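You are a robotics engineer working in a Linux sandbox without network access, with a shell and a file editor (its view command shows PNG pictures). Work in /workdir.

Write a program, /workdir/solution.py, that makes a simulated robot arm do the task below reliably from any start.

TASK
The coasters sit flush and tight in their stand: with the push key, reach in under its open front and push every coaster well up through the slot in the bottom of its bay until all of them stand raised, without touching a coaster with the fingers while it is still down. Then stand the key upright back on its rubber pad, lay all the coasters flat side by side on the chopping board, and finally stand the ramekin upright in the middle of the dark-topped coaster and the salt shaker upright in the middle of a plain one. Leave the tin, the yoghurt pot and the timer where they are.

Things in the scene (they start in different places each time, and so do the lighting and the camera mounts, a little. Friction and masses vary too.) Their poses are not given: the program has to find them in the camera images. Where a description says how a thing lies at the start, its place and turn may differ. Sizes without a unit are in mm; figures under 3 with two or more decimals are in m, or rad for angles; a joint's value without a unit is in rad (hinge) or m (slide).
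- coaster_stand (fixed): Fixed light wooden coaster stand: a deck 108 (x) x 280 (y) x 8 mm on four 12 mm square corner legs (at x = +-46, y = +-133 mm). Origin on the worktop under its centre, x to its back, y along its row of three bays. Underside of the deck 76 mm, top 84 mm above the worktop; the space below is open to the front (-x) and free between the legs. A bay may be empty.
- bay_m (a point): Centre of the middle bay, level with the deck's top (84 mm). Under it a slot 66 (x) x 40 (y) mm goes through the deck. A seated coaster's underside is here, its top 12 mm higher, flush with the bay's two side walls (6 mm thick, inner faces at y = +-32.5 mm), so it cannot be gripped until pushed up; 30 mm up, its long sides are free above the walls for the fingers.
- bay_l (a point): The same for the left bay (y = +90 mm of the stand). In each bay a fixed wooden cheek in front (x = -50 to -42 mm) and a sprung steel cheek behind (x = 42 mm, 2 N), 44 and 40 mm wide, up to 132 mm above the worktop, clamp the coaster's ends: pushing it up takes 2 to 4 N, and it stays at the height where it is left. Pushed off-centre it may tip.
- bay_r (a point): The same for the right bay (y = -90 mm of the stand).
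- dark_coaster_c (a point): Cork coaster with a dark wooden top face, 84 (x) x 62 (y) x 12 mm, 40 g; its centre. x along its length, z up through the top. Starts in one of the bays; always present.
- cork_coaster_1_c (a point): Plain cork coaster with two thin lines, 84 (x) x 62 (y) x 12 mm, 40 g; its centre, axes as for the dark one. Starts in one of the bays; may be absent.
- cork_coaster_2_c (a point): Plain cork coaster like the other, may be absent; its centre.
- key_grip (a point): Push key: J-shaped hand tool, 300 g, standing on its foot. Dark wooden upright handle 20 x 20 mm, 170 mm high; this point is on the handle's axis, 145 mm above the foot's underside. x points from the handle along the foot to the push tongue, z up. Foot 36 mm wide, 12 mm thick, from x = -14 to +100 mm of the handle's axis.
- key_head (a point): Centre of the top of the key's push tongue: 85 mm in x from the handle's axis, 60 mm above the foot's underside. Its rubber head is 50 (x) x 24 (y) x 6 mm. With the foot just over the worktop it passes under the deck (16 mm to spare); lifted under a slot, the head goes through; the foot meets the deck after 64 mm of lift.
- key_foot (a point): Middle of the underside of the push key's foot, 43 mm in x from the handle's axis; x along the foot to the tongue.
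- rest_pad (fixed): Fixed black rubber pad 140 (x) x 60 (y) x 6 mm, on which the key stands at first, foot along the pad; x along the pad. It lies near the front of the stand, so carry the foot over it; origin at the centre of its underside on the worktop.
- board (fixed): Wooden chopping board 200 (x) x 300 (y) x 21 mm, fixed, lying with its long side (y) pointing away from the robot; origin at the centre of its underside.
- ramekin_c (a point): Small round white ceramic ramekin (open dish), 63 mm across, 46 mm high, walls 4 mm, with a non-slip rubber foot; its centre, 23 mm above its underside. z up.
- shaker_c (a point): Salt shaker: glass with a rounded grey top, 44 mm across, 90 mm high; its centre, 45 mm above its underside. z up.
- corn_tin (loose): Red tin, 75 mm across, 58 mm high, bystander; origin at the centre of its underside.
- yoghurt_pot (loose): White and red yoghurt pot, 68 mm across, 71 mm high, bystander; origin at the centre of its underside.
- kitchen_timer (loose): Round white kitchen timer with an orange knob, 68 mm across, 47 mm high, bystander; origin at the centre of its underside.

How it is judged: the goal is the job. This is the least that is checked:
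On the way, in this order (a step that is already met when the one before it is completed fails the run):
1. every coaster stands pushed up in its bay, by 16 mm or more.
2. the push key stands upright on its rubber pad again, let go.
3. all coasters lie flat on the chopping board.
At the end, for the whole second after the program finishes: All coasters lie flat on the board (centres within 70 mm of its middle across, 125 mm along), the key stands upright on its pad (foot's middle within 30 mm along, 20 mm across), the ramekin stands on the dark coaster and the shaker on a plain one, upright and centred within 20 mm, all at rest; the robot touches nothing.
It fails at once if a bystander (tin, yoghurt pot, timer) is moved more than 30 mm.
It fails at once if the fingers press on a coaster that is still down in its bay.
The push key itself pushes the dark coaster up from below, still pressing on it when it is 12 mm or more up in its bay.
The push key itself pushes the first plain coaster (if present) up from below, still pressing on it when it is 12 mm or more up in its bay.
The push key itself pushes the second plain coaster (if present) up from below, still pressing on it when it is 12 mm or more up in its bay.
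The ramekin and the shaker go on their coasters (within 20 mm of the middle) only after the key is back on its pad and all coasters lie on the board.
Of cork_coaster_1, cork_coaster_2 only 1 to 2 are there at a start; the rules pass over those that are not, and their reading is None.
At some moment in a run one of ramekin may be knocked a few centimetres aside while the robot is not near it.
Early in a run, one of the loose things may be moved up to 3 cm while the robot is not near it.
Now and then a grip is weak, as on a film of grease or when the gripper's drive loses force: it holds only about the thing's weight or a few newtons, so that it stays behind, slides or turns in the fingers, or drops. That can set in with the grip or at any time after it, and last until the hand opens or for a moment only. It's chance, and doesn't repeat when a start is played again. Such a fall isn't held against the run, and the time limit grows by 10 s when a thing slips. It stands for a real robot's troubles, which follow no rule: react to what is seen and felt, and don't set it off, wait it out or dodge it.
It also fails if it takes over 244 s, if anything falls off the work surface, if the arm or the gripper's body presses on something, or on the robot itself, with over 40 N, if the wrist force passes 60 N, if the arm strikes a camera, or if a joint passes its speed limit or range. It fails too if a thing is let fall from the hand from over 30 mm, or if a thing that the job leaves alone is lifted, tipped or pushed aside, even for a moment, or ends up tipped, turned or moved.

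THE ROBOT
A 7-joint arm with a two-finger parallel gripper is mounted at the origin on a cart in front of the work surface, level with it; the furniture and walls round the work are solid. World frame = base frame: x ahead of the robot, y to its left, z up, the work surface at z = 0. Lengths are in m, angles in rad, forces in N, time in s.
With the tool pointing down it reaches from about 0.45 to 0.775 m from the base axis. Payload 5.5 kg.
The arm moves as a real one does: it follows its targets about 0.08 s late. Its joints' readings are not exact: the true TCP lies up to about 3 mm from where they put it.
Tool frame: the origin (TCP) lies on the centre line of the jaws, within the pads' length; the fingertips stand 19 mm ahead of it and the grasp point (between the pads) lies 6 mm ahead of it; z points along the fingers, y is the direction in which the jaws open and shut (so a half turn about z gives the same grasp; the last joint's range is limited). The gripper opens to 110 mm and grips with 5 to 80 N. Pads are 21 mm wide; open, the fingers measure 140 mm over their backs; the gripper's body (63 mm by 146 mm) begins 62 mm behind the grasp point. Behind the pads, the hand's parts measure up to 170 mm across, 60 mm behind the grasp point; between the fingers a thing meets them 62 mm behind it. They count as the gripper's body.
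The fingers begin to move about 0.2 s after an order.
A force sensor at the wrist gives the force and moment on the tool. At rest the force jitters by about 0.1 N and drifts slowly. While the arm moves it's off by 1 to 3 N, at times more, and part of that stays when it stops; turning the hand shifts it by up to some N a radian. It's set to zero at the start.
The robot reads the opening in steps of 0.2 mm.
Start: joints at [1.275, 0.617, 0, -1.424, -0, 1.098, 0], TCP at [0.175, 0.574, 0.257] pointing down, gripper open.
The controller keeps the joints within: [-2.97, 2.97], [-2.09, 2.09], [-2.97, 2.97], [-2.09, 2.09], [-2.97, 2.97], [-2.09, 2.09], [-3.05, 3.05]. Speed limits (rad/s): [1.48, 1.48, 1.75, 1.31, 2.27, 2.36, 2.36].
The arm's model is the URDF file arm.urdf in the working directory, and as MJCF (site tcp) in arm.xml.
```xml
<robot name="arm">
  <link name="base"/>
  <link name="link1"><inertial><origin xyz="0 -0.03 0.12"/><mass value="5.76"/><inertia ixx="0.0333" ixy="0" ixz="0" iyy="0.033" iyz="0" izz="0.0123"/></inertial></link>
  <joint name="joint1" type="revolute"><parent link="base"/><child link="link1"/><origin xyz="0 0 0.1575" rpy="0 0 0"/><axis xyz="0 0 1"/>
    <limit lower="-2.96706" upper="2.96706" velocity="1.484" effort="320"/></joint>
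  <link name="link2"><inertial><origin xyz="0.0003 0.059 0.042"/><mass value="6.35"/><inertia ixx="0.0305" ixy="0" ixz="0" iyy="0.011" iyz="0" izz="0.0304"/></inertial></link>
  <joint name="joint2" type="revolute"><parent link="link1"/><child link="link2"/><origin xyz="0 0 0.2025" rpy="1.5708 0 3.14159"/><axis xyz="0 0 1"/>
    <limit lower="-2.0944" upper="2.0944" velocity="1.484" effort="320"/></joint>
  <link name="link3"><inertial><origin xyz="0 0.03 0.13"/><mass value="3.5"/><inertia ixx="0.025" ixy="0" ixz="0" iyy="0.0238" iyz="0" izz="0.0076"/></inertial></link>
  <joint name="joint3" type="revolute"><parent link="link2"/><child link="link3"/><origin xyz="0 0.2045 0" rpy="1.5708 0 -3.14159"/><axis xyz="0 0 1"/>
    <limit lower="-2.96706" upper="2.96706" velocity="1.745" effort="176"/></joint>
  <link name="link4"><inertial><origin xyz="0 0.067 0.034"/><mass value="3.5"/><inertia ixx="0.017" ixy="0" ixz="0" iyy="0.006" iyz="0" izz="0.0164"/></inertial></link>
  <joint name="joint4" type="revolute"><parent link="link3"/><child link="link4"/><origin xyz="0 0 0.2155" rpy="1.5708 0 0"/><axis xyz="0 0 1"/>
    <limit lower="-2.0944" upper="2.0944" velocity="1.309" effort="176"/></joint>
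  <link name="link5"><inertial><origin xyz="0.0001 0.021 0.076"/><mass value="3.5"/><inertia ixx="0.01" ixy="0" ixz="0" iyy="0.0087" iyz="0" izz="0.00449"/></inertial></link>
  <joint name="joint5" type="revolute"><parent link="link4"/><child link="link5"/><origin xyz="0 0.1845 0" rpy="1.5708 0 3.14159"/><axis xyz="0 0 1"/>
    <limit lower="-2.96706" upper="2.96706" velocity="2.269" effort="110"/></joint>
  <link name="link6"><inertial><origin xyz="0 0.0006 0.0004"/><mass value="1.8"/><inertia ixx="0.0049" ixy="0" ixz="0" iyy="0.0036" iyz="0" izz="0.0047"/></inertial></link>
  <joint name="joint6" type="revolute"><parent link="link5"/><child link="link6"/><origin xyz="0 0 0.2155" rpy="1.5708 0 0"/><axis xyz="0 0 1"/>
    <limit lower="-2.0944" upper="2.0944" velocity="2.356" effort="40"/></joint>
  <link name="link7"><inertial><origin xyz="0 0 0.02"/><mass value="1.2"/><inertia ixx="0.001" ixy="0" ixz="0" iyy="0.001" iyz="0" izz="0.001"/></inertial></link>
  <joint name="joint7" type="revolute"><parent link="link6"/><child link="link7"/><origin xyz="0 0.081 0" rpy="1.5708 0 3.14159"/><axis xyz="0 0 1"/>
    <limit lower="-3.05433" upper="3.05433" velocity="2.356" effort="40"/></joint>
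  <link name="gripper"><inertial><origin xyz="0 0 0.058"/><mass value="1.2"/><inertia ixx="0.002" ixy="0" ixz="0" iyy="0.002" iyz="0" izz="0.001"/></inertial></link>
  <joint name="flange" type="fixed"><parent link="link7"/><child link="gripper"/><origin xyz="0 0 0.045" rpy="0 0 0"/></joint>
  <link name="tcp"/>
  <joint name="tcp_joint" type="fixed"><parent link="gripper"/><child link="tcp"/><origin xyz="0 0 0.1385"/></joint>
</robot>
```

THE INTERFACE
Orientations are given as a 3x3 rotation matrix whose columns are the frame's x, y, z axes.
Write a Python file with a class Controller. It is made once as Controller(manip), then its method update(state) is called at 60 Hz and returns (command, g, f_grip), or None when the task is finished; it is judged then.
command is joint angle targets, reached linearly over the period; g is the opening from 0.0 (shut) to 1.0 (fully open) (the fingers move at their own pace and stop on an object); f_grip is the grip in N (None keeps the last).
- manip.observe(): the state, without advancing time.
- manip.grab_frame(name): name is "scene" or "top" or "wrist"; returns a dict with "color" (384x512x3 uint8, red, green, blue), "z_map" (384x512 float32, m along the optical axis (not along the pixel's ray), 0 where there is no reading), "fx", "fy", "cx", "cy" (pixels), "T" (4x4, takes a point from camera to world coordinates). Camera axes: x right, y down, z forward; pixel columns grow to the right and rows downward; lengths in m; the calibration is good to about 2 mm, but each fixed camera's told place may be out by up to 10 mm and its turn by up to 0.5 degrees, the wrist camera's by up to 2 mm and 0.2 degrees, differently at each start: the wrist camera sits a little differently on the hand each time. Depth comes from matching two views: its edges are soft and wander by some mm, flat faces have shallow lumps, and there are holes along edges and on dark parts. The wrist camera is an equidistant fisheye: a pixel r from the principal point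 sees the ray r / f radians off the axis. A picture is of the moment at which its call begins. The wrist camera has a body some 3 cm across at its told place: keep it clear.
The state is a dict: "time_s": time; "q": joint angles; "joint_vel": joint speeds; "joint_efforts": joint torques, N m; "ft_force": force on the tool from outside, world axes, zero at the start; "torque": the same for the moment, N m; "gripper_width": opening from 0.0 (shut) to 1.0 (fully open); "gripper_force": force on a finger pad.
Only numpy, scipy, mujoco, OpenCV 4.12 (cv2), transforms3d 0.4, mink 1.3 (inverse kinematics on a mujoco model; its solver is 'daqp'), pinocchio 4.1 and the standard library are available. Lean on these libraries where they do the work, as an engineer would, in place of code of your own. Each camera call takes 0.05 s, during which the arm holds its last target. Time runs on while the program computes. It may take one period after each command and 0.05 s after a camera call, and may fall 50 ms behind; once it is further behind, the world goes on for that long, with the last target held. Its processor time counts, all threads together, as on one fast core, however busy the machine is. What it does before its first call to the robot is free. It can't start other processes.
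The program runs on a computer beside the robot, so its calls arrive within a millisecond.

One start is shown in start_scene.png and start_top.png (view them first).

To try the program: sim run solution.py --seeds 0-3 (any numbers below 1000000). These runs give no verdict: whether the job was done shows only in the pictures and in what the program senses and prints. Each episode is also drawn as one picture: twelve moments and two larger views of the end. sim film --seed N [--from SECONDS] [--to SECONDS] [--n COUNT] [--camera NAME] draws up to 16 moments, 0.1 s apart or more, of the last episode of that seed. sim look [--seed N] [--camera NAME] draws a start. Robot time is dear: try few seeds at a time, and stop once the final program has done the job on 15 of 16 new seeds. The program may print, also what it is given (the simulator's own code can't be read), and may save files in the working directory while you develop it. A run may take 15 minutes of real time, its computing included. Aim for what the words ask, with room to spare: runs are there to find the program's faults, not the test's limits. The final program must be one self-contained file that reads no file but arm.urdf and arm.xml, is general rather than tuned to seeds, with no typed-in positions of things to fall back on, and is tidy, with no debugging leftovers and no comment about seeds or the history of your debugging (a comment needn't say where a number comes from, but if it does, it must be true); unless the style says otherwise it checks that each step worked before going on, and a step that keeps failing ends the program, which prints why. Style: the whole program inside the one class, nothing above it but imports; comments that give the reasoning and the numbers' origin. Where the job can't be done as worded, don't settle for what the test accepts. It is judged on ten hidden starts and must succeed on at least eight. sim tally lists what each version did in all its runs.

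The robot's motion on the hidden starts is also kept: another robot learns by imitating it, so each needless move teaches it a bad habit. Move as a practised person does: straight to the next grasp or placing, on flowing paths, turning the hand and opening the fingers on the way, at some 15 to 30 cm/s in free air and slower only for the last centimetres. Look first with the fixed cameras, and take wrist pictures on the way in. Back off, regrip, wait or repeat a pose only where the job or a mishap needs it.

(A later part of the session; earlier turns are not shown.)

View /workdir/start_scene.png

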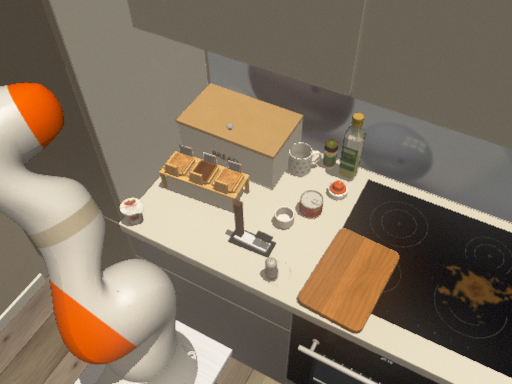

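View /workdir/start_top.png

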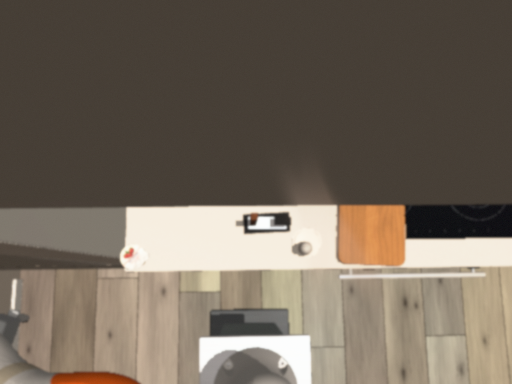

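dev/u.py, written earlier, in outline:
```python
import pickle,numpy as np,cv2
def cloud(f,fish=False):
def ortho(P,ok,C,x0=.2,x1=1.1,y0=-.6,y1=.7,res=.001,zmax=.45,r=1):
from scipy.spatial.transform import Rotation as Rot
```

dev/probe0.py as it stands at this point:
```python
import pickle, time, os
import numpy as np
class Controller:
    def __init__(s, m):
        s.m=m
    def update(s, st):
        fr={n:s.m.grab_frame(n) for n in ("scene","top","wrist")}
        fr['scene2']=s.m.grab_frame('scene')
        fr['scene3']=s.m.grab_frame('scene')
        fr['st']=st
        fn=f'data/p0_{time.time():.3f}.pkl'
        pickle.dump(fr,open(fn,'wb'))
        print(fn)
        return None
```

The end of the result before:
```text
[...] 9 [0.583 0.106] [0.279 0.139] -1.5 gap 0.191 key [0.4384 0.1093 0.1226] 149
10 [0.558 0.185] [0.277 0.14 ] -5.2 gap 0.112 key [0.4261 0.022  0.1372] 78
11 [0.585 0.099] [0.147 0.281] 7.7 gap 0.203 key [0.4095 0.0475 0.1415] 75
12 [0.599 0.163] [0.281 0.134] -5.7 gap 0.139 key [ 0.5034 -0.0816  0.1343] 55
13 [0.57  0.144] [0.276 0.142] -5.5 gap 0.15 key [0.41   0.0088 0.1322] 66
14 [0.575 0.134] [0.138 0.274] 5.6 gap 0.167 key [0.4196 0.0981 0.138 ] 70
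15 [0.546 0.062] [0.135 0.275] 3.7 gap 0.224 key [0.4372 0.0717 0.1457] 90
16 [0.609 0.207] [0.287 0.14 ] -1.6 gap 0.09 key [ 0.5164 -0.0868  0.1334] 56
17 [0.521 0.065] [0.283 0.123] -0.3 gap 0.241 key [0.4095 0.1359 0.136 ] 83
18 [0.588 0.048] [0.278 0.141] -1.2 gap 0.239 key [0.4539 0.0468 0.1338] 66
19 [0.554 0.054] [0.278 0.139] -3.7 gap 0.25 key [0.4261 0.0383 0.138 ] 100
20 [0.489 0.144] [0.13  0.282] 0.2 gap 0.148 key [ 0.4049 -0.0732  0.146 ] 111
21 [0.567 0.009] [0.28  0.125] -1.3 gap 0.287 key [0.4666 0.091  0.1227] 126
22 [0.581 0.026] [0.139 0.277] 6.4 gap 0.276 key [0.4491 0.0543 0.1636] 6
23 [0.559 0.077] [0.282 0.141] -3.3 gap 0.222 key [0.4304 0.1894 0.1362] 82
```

```bash
cd /workdir; cat > dev/probe1.py <<'E'
import pickle, time, collections
import numpy as np, cv2, mujoco, mink
from scipy.spatial.transform import Rotation as Rot
exec(open('dev/u.py').read())
class Controller:
    def __init__(s, m):
        s.m=m; s.model=mujoco.MjModel.from_xml_path('arm.xml'); s.cfg=mink.Configuration(s.model)
        s.task=mink.FrameTask('tcp','site',1.,.3); s.post=mink.PostureTask(s.model,[0,0,.01,0,0,0,0]); s.post.set_target(np.zeros(7))
        s.gen=None; s.g=1.; s.fr=[]; s.log=[]
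    def R(s,p): return Rot.from_euler('ZXY',[p[3],p[5],p[4]]).as_matrix()@np.diag([-1.,1,-1])
    def update(s,st):
        s.st=st
        if s.gen is None:
            s.cfg.update(st['q']);T=s.cfg.get_transform_frame_to_world('tcp','site').as_matrix()
            e=Rot.from_matrix(T[:3,:3]@np.diag([-1.,1,-1])).as_euler('ZXY')
            s.end=np.r_[T[:3,3],e[0],e[2],e[1]]; s.cur=s.end.copy(); s.q=collections.deque()
            k=np.convolve(np.ones(16),np.ones(9));s.k=k/k.sum();s.h=np.tile(s.end,(len(k),1));s.gen=s.job()
        if next(s.gen,1): return None
        s.h=np.vstack([s.h[1:],s.q.popleft() if s.q else s.end]);p=s.k@s.h;s.cur=p
        t=time.process_time()
        s.task.set_target(mink.SE3.from_rotation_and_translation(mink.SO3.from_matrix(s.R(p)),p[:3]))
        for _ in range(2): s.cfg.integrate_inplace(mink.solve_ik(s.cfg,[s.task,s.post],1.,'daqp',1e-8),1.)
        s.log.append(np.r_[st['time_s'],p,s.cfg.q,st['q'],st['ft_force'],st['torque'],st['gripper_width'],st['gripper_force'],time.process_time()-t])
        return s.cfg.q.copy(),s.g,40
    def go(s,p,v=.25):
        p=np.array(p,float);n=int(60*max(np.linalg.norm(p[:3]-s.end[:3])/v,abs(p[3:]-s.end[3:]).max()/1.2))+1
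        s.q.extend(np.linspace(s.end,p,n+1)[1:]);s.end=p
    def wait(s,n=35):
        while s.q: yield
        for _ in range(n): yield
    def snap(s,n='wrist'):
        f=s.m.grab_frame(n);f['name']=n;f['st']=s.st;f['cur']=s.cur;s.fr.append(f);return f
    def job(s):
        f,c=level(s.snap('scene'));P,ok=cloud(f);hsv=cv2.cvtColor(f['color'],cv2.COLOR_RGB2HSV);x,y,z=P.transpose(2,0,1)
        wood=ok&(z>.065)&(z<.12)&(hsv[...,0]>8)&(hsv[...,0]<28)&(hsv[...,1]>95)&(hsv[...,2]>110)&(x>.3)&(x<.68)&(y<.39)
        S=np.median(P[wood],0)
        hk=ok&(z>.11)&(z<.19)&(hsv[...,2]<110)&(hsv[...,1]>70)&(hsv[...,0]<16)&(x>.3)&(x<.66)&(y<.35)&(y>-.3)
        K=np.median(P[hk],0)
        s.go([.26,.26,.33,-.4,0,0]); s.go([min(K[0],.47),K[1],.30,-1.57,0,0])
        while len(s.q)>5: yield
        s.snap()
        yield from s.wait(); s.snap()
        s.g=.5
        s.go([max(K[0],.415),K[1],.225,-1.57,0,0]); yield from s.wait(); s.snap()
        s.go([S[0]-.085,S[1],.225,0,.2*(S[0]<.52),0]); yield from s.wait(); s.snap()
        s.g=.68
        s.go([S[0]-.03,S[1]-.04,.215,0,0,0]); yield from s.wait(); s.snap();s.snap('scene')
        s.go([.44,-.12,.225,0,0,0]); yield from s.wait(); s.snap()
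        s.go([.56,-.15,.17,0,0,0]); yield from s.wait(); s.snap()
        s.go([.5,-.34,.17,0,0,0]); yield from s.wait(); s.snap();s.snap('scene')
        fn=f'data/p0_{time.time():.3f}.pkl';pickle.dump((s.fr,np.array(s.log)),open(fn,'wb'));print(fn)
E
cat > dev/ren.py <<'E'
import re,os,sys
t=sys.stdin.read();print(t)
for s,f in re.findall(r'seed (\d+):.*?(data/p0_[\d.]+pkl)',t,re.S): os.rename(f,f'data/{sys.argv[1]}{s}.pkl')
E
sim run dev/probe1.py --seeds 0-1 | python3 dev/ren.py w; cd dev; python3 - <<'E'
from u import *
for s in (0,1):
    fr,log=pickle.load(open(f'../data/w{s}.pkl','rb'))
    ims=[]
    for f in fr[1:]:
        if f['name']!='wrist':continue
        P,ok=cloud(f,True)
        hc=cv2.applyColorMap(np.clip((P[...,2]+.02)/.2*255,0,255).astype(np.uint8),cv2.COLORMAP_TURBO);hc[~ok]=0
        ims.append(np.vstack([f['color'][...,::-1],hc]))
    cv2.imwrite(f'../pics/{"ab"[s]}.png',np.vstack([np.hstack(ims[:4]),np.hstack(ims[4:8])]))
print(log[:,-1].mean())
E
```

View /workdir/pics/a.png

```text
seed 0: ran (13.07 s)
  peaks (forces smoothed over 0.04 s; joint_speed as a share of its limit): {'wrist_N': 4.98, 'joint_speed': 0.5}
  printed:
    data/p0_1799217719.400.pkl
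seed 1: ran (12.25 s)
  peaks (forces smoothed over 0.04 s; joint_speed as a share of its limit): {'wrist_N': 4.85, 'joint_speed': 0.61}
  printed:
    data/p0_1799217719.093.pkl
seed 0 drawn, picture: /workdir/pics/film_27_0.png
seed 1 drawn, picture: /workdir/pics/film_27_1.png
2 run

0.00031541096153845884
```

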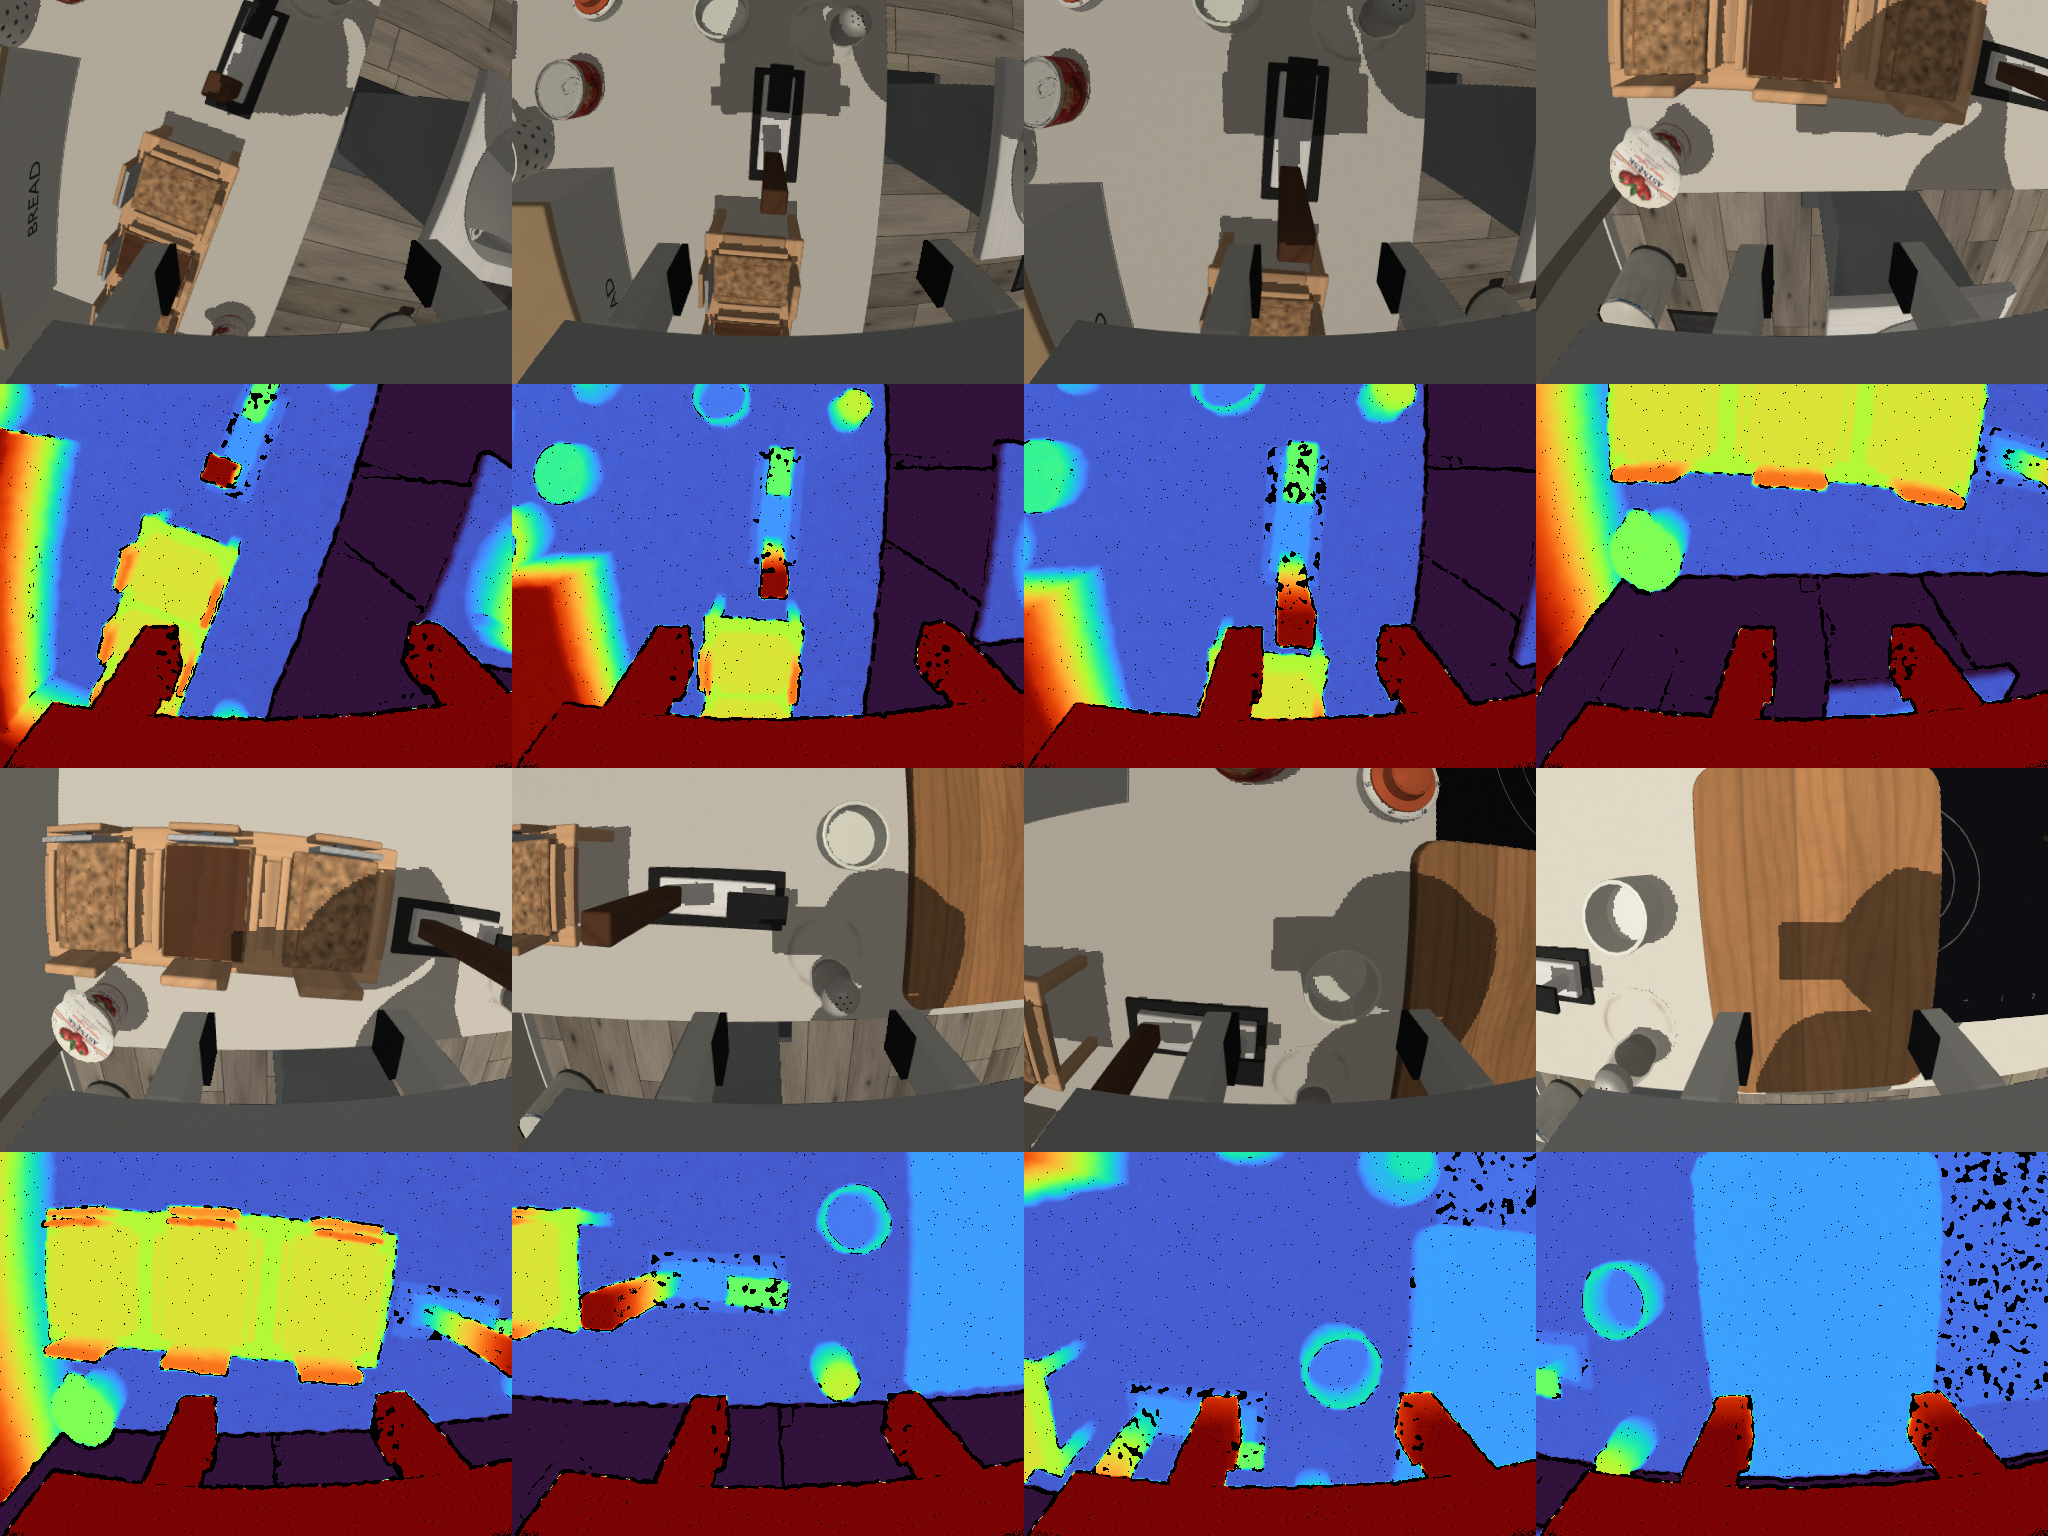

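```bash
cd /workdir/dev; python3 - <<'E'
from u import *
fr,log=pickle.load(open(f'../data/w0.pkl','rb'))
W=[f for f in fr if f['name']=='wrist']
ims=[]
for i in (0,1,2,4):
    f=W[i];P,ok=cloud(f,True)
    hc=cv2.applyColorMap(np.clip((P[...,2]+.02)/.2*255,0,255).astype(np.uint8),cv2.COLORMAP_TURBO)
    k=ok&(abs(P[...,2])<.006);print(np.median(P[k,2]),np.std(P[k,2]))
    ims.append(np.hstack([ortho(P,ok,c,.41,.61,-.13,.39,.0005,.185,1) for c in (f['color'][...,::-1],hc)]))
cv2.imwrite('../pics/a.png',np.vstack(ims))
np.set_printoptions(precision=3,suppress=True,linewidth=200)
print(np.c_[log[::12,:5],(log[::12,7:14]-log[::12,14:21])[:,[0,1,3]]*1000,log[::12,21:29]])
E
```

View /workdir/pics/a.png

View /workdir/pics/film_27_0.png

```text
0.0007665316723131643 0.0012271088287964433
0.0010002985550137122 0.0012506347229749944
0.0010915903521656056 0.001040524263709608
0.0007281056522551177 0.0010127953127542588
[[  0.      0.175   0.574   0.257   1.275  -0.018  -0.055  -0.076   0.      0.      0.     -0.003  -0.002  -0.004   1.      0.   ]
 [  0.25    0.178   0.563   0.259   1.215  -7.61  -17.219 -23.166  -0.296   2.136  -0.557   0.112   0.033   0.01    1.      0.   ]
 [  0.45    0.189   0.523   0.268   1.006 -20.32  -40.524 -51.816   0.409   1.456   0.918   0.069   0.025  -0.005   1.      0.   ]
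 [  0.65    0.201   0.479   0.279   0.767 -24.039 -40.501 -47.914  -0.376   1.724   0.036   0.001  -0.013   0.007   1.      0.   ]
 [  0.85    0.213   0.434   0.289   0.527 -27.717 -39.285 -42.283   0.461  -1.492   0.196   0.009  -0.009  -0.      1.      0.   ]
 [  1.05    0.225   0.389   0.3     0.288 -32.071 -38.038 -36.773   0.227   0.102   0.476  -0.013  -0.015   0.006   1.      0.   ]
 [  1.25    0.237   0.344   0.31    0.049 -37.103 -36.461 -31.152  -0.08   -0.028   0.045   0.001  -0.019   0.003   1.      0.   ]
 [  1.45    0.249   0.299   0.321  -0.191 -42.804 -34.19  -25.256   0.294  -1.876  -0.077  -0.02   -0.009   0.004   1.      0.   ]
 [  1.65    0.266   0.256   0.328  -0.412 -53.132 -20.42  -15.844  -0.075   0.235   2.082  -0.01    0.026   0.009   1.      0.   ]
 [  1.85    0.294   0.216   0.325  -0.59  -61.602   0.934  -4.145   0.813  -0.965  -0.239  -0.027   0.017   0.014   1.      0.   ]
 [  2.05    0.325   0.176   0.321  -0.759 -61.049   8.981   3.763   1.942  -0.463   0.331  -0.027  -0.015   0.021   1.      0.   ]
 [  2.25    0.355   0.137   0.316  -0.929 -58.066  15.618  11.214   0.886  -0.881   1.14   -0.033  -0.009  -0.002   1.      0.   ]
 [  2.45    0.385   0.097   0.312  -1.098 -53.59   21.324  18.417  -0.093   0.196  -0.53   -0.029   0.01    0.01    1.      0.   ]
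 [  2.65    0.416   0.058   0.308  -1.267 -48.305  25.951  25.28    0.611  -1.034   0.261  -0.03    0.001   0.003   1.      0.   ]
 [  2.9     0.446   0.018   0.303  -1.436 -39.702  27.676  29.896  -1.198   0.56    0.741   0.118   0.099   0.017   1.      0.   ]
 [  3.1     0.467  -0.009   0.3    -1.554 -20.948  17.307  19.983   2.054  -1.432   0.416  -0.139  -0.067  -0.002   1.      0.   ]
 [  3.3     0.47   -0.013   0.3    -1.57   -0.746   0.658   0.903   0.44   -1.925  -0.202  -0.076  -0.032   0.005   1.      0.   ]
 [  3.55    0.47   -0.013   0.3    -1.57    0.013   0.363  -0.296  -0.143  -1.166   0.134  -0.02    0.014   0.009   1.      0.   ]
 [  3.75    0.471  -0.013   0.283  -1.57    0.03   15.667 -11.278  -0.332  -1.14    1.713  -0.047   0.024   0.004   0.957   0.   ]
 [  3.95    0.473  -0.013   0.242  -1.57    0.03   28.884 -14.665   0.026  -0.558  -0.645  -0.039  -0.003   0.015   0.519   0.   ]
 [  4.15    0.474  -0.013   0.225  -1.57    0.012   6.9    -2.73    0.242  -1.701  -2.015  -0.024  -0.019   0.013   0.501   0.   ]
 [  4.35    0.475  -0.013   0.225  -1.57    0.001  -0.051   0.009   0.017  -1.372   0.073  -0.04    0.006   0.017   0.499   0.   ]
 [  4.6     0.474  -0.01    0.225  -1.547   3.799  -1.394  -2.146   0.435  -1.576   0.017  -0.089  -0.007   0.001   0.499   0.   ]
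 [  4.8     0.468   0.011   0.225  -1.381  18.648  -4.682  -7.255  -0.084  -2.975  -0.615  -0.13   -0.028   0.005   0.499   0.   ]
 [  5.      0.459   0.042   0.225  -1.143  23.507  -1.41   -2.774   1.155  -2.216   0.083  -0.09   -0.028   0.018   0.499   0.   ]
 [  5.2     0.45    0.072   0.225  -0.904  25.767   2.661   3.123   0.399  -2.9    -1.154  -0.128  -0.064   0.008   0.499   0.   ]
 [  5.4     0.442   0.103   0.225  -0.666  28.414   6.313   8.443  -0.712  -0.09   -1.683  -0.159  -0.119   0.014   0.499   0.   ]
 [  5.6     0.433   0.133   0.225  -0.427  31.155   9.482  13.131   0.157  -0.986   0.54   -0.121  -0.192   0.008   0.499   0.   ]
 [  5.8     0.424   0.163   0.225  -0.189  33.57   12.01   17.057   1.414  -1.366   0.403  -0.111  -0.238   0.002   0.499   0.   ]
 [  6.      0.418   0.185   0.225  -0.023  19.228   7.437  10.761   1.545   1.467   0.852   0.048  -0.284   0.017   0.499   0.   ]
 [  6.2     0.417   0.188   0.225   0.      0.694   0.277   0.48    0.403   0.019   0.113   0.022  -0.315   0.023   0.499   0.   ]
 [  6.45    0.418   0.187   0.225   0.     -0.311  -0.101  -0.151   0.482  -0.587  -0.194  -0.003  -0.316   0.022   0.499   0.   ]
 [  6.65    0.431   0.177   0.222   0.    -12.716  -3.399  -6.082   0.104   0.472  -0.207   0.064  -0.215  -0.006   0.544   0.   ]
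 [  6.85    0.463   0.155   0.217   0.    -18.89   -2.493  -9.157   2.123  -1.251   1.403  -0.034  -0.159   0.007   0.677   0.   ]
 [  7.05    0.472   0.148   0.215   0.     -2.717  -0.138  -1.406   1.189  -2.022   0.212  -0.083  -0.083   0.013   0.679   0.   ]
 [  7.25    0.472   0.148   0.215   0.      0.024  -0.004  -0.004   0.262  -0.32   -0.095  -0.012   0.001   0.002   0.679   0.   ]
 [  7.55    0.471   0.139   0.215   0.    -11.839  -5.187  -7.568   0.992   1.463   0.018   0.095  -0.022   0.003   0.679   0.   ]
 [  7.75    0.467   0.1     0.217   0.    -40.634 -14.874 -20.94   -0.444   1.572   0.446   0.092  -0.037   0.005   0.679   0.   ]
 [  7.95    0.461   0.051   0.219   0.    -46.807 -12.264 -16.259   0.005   0.117   0.578   0.005  -0.024   0.007   0.679   0.   ]
 [  8.15    0.455   0.001   0.22    0.    -48.889  -7.909  -9.3    -0.906  -1.227  -0.226  -0.013  -0.02    0.004   0.679   0.   ]
 [  8.35    0.449  -0.048   0.222   0.    -49.949  -3.28   -2.267  -0.758  -1.798   0.945  -0.013  -0.017   0.009   0.679   0.   ]
 [  8.55    0.443  -0.096   0.224   0.    -46.511   1.264   4.472   0.823  -1.493  -0.486  -0.032  -0.007   0.012   0.679   0.   ]
 [  8.75    0.44   -0.119   0.225   0.    -14.66    1.292   2.752   1.12   -2.331   0.34   -0.153  -0.01    0.004   0.679   0.   ]
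 [  8.95    0.44   -0.12    0.225   0.     -0.046   0.008   0.035   0.129  -0.476   0.004  -0.031  -0.01    0.003   0.679   0.   ]
 [  9.2     0.442  -0.121   0.224   0.      0.09    5.261   5.013  -0.104  -0.437   0.082  -0.013   0.022  -0.003   0.679   0.   ]
 [  9.4     0.468  -0.127   0.212   0.      0.665  40.235  40.387  -2.603  -0.177   2.019   0.019   0.119   0.006   0.679   0.   ]
 [  9.6     0.511  -0.138   0.193   0.      0.754  51.864  58.106   2.067  -1.41    2.001  -0.021  -0.001   0.003   0.679   0.   ]
 [  9.8     0.549  -0.147   0.175   0.      0.488  39.659  49.015   1.409  -0.473  -0.134  -0.038  -0.083  -0.007   0.679   0.   ]
 [ 10.      0.56   -0.15    0.17    0.      0.051   5.682   7.508   1.975  -0.274  -1.073  -0.044  -0.118   0.003   0.679   0.   ]
 [ 10.2     0.56   -0.15    0.17    0.     -0.013  -0.054   0.021   0.381  -0.398   0.066  -0.016  -0.015  -0.003   0.679   0.   ]
 [ 10.45    0.558  -0.158   0.17    0.    -11.035  -0.434  -0.791   0.777   1.612  -0.305   0.097  -0.039   0.001   0.679   0.   ]
 [ 10.65    0.546  -0.196   0.17    0.    -36.156   0.685   1.266   1.708   0.289   0.942   0.089  -0.057   0.016   0.679   0.   ]
 [ 10.85    0.531  -0.243   0.17    0.    -38.695   4.255   7.86   -0.216  -1.714  -1.024  -0.009  -0.018   0.002   0.679   0.   ]
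 [ 11.05    0.516  -0.291   0.17    0.    -37.73    7.854  14.585   2.336   0.041   0.168  -0.004  -0.006   0.004   0.679   0.   ]
 [ 11.25    0.503  -0.33    0.17    0.    -26.165   7.947  14.842   0.21   -1.314   0.388  -0.111   0.03    0.001   0.679   0.   ]
 [ 11.45    0.5    -0.34    0.17    0.     -2.634   0.97    1.866  -0.075  -2.204  -0.73   -0.117   0.012   0.009   0.679   0.   ]
 [ 11.65    0.5    -0.34    0.17    0.      0.04   -0.014  -0.003   0.518  -0.141   0.123  -0.005  -0.014   0.005   0.679   0.   ]]
```

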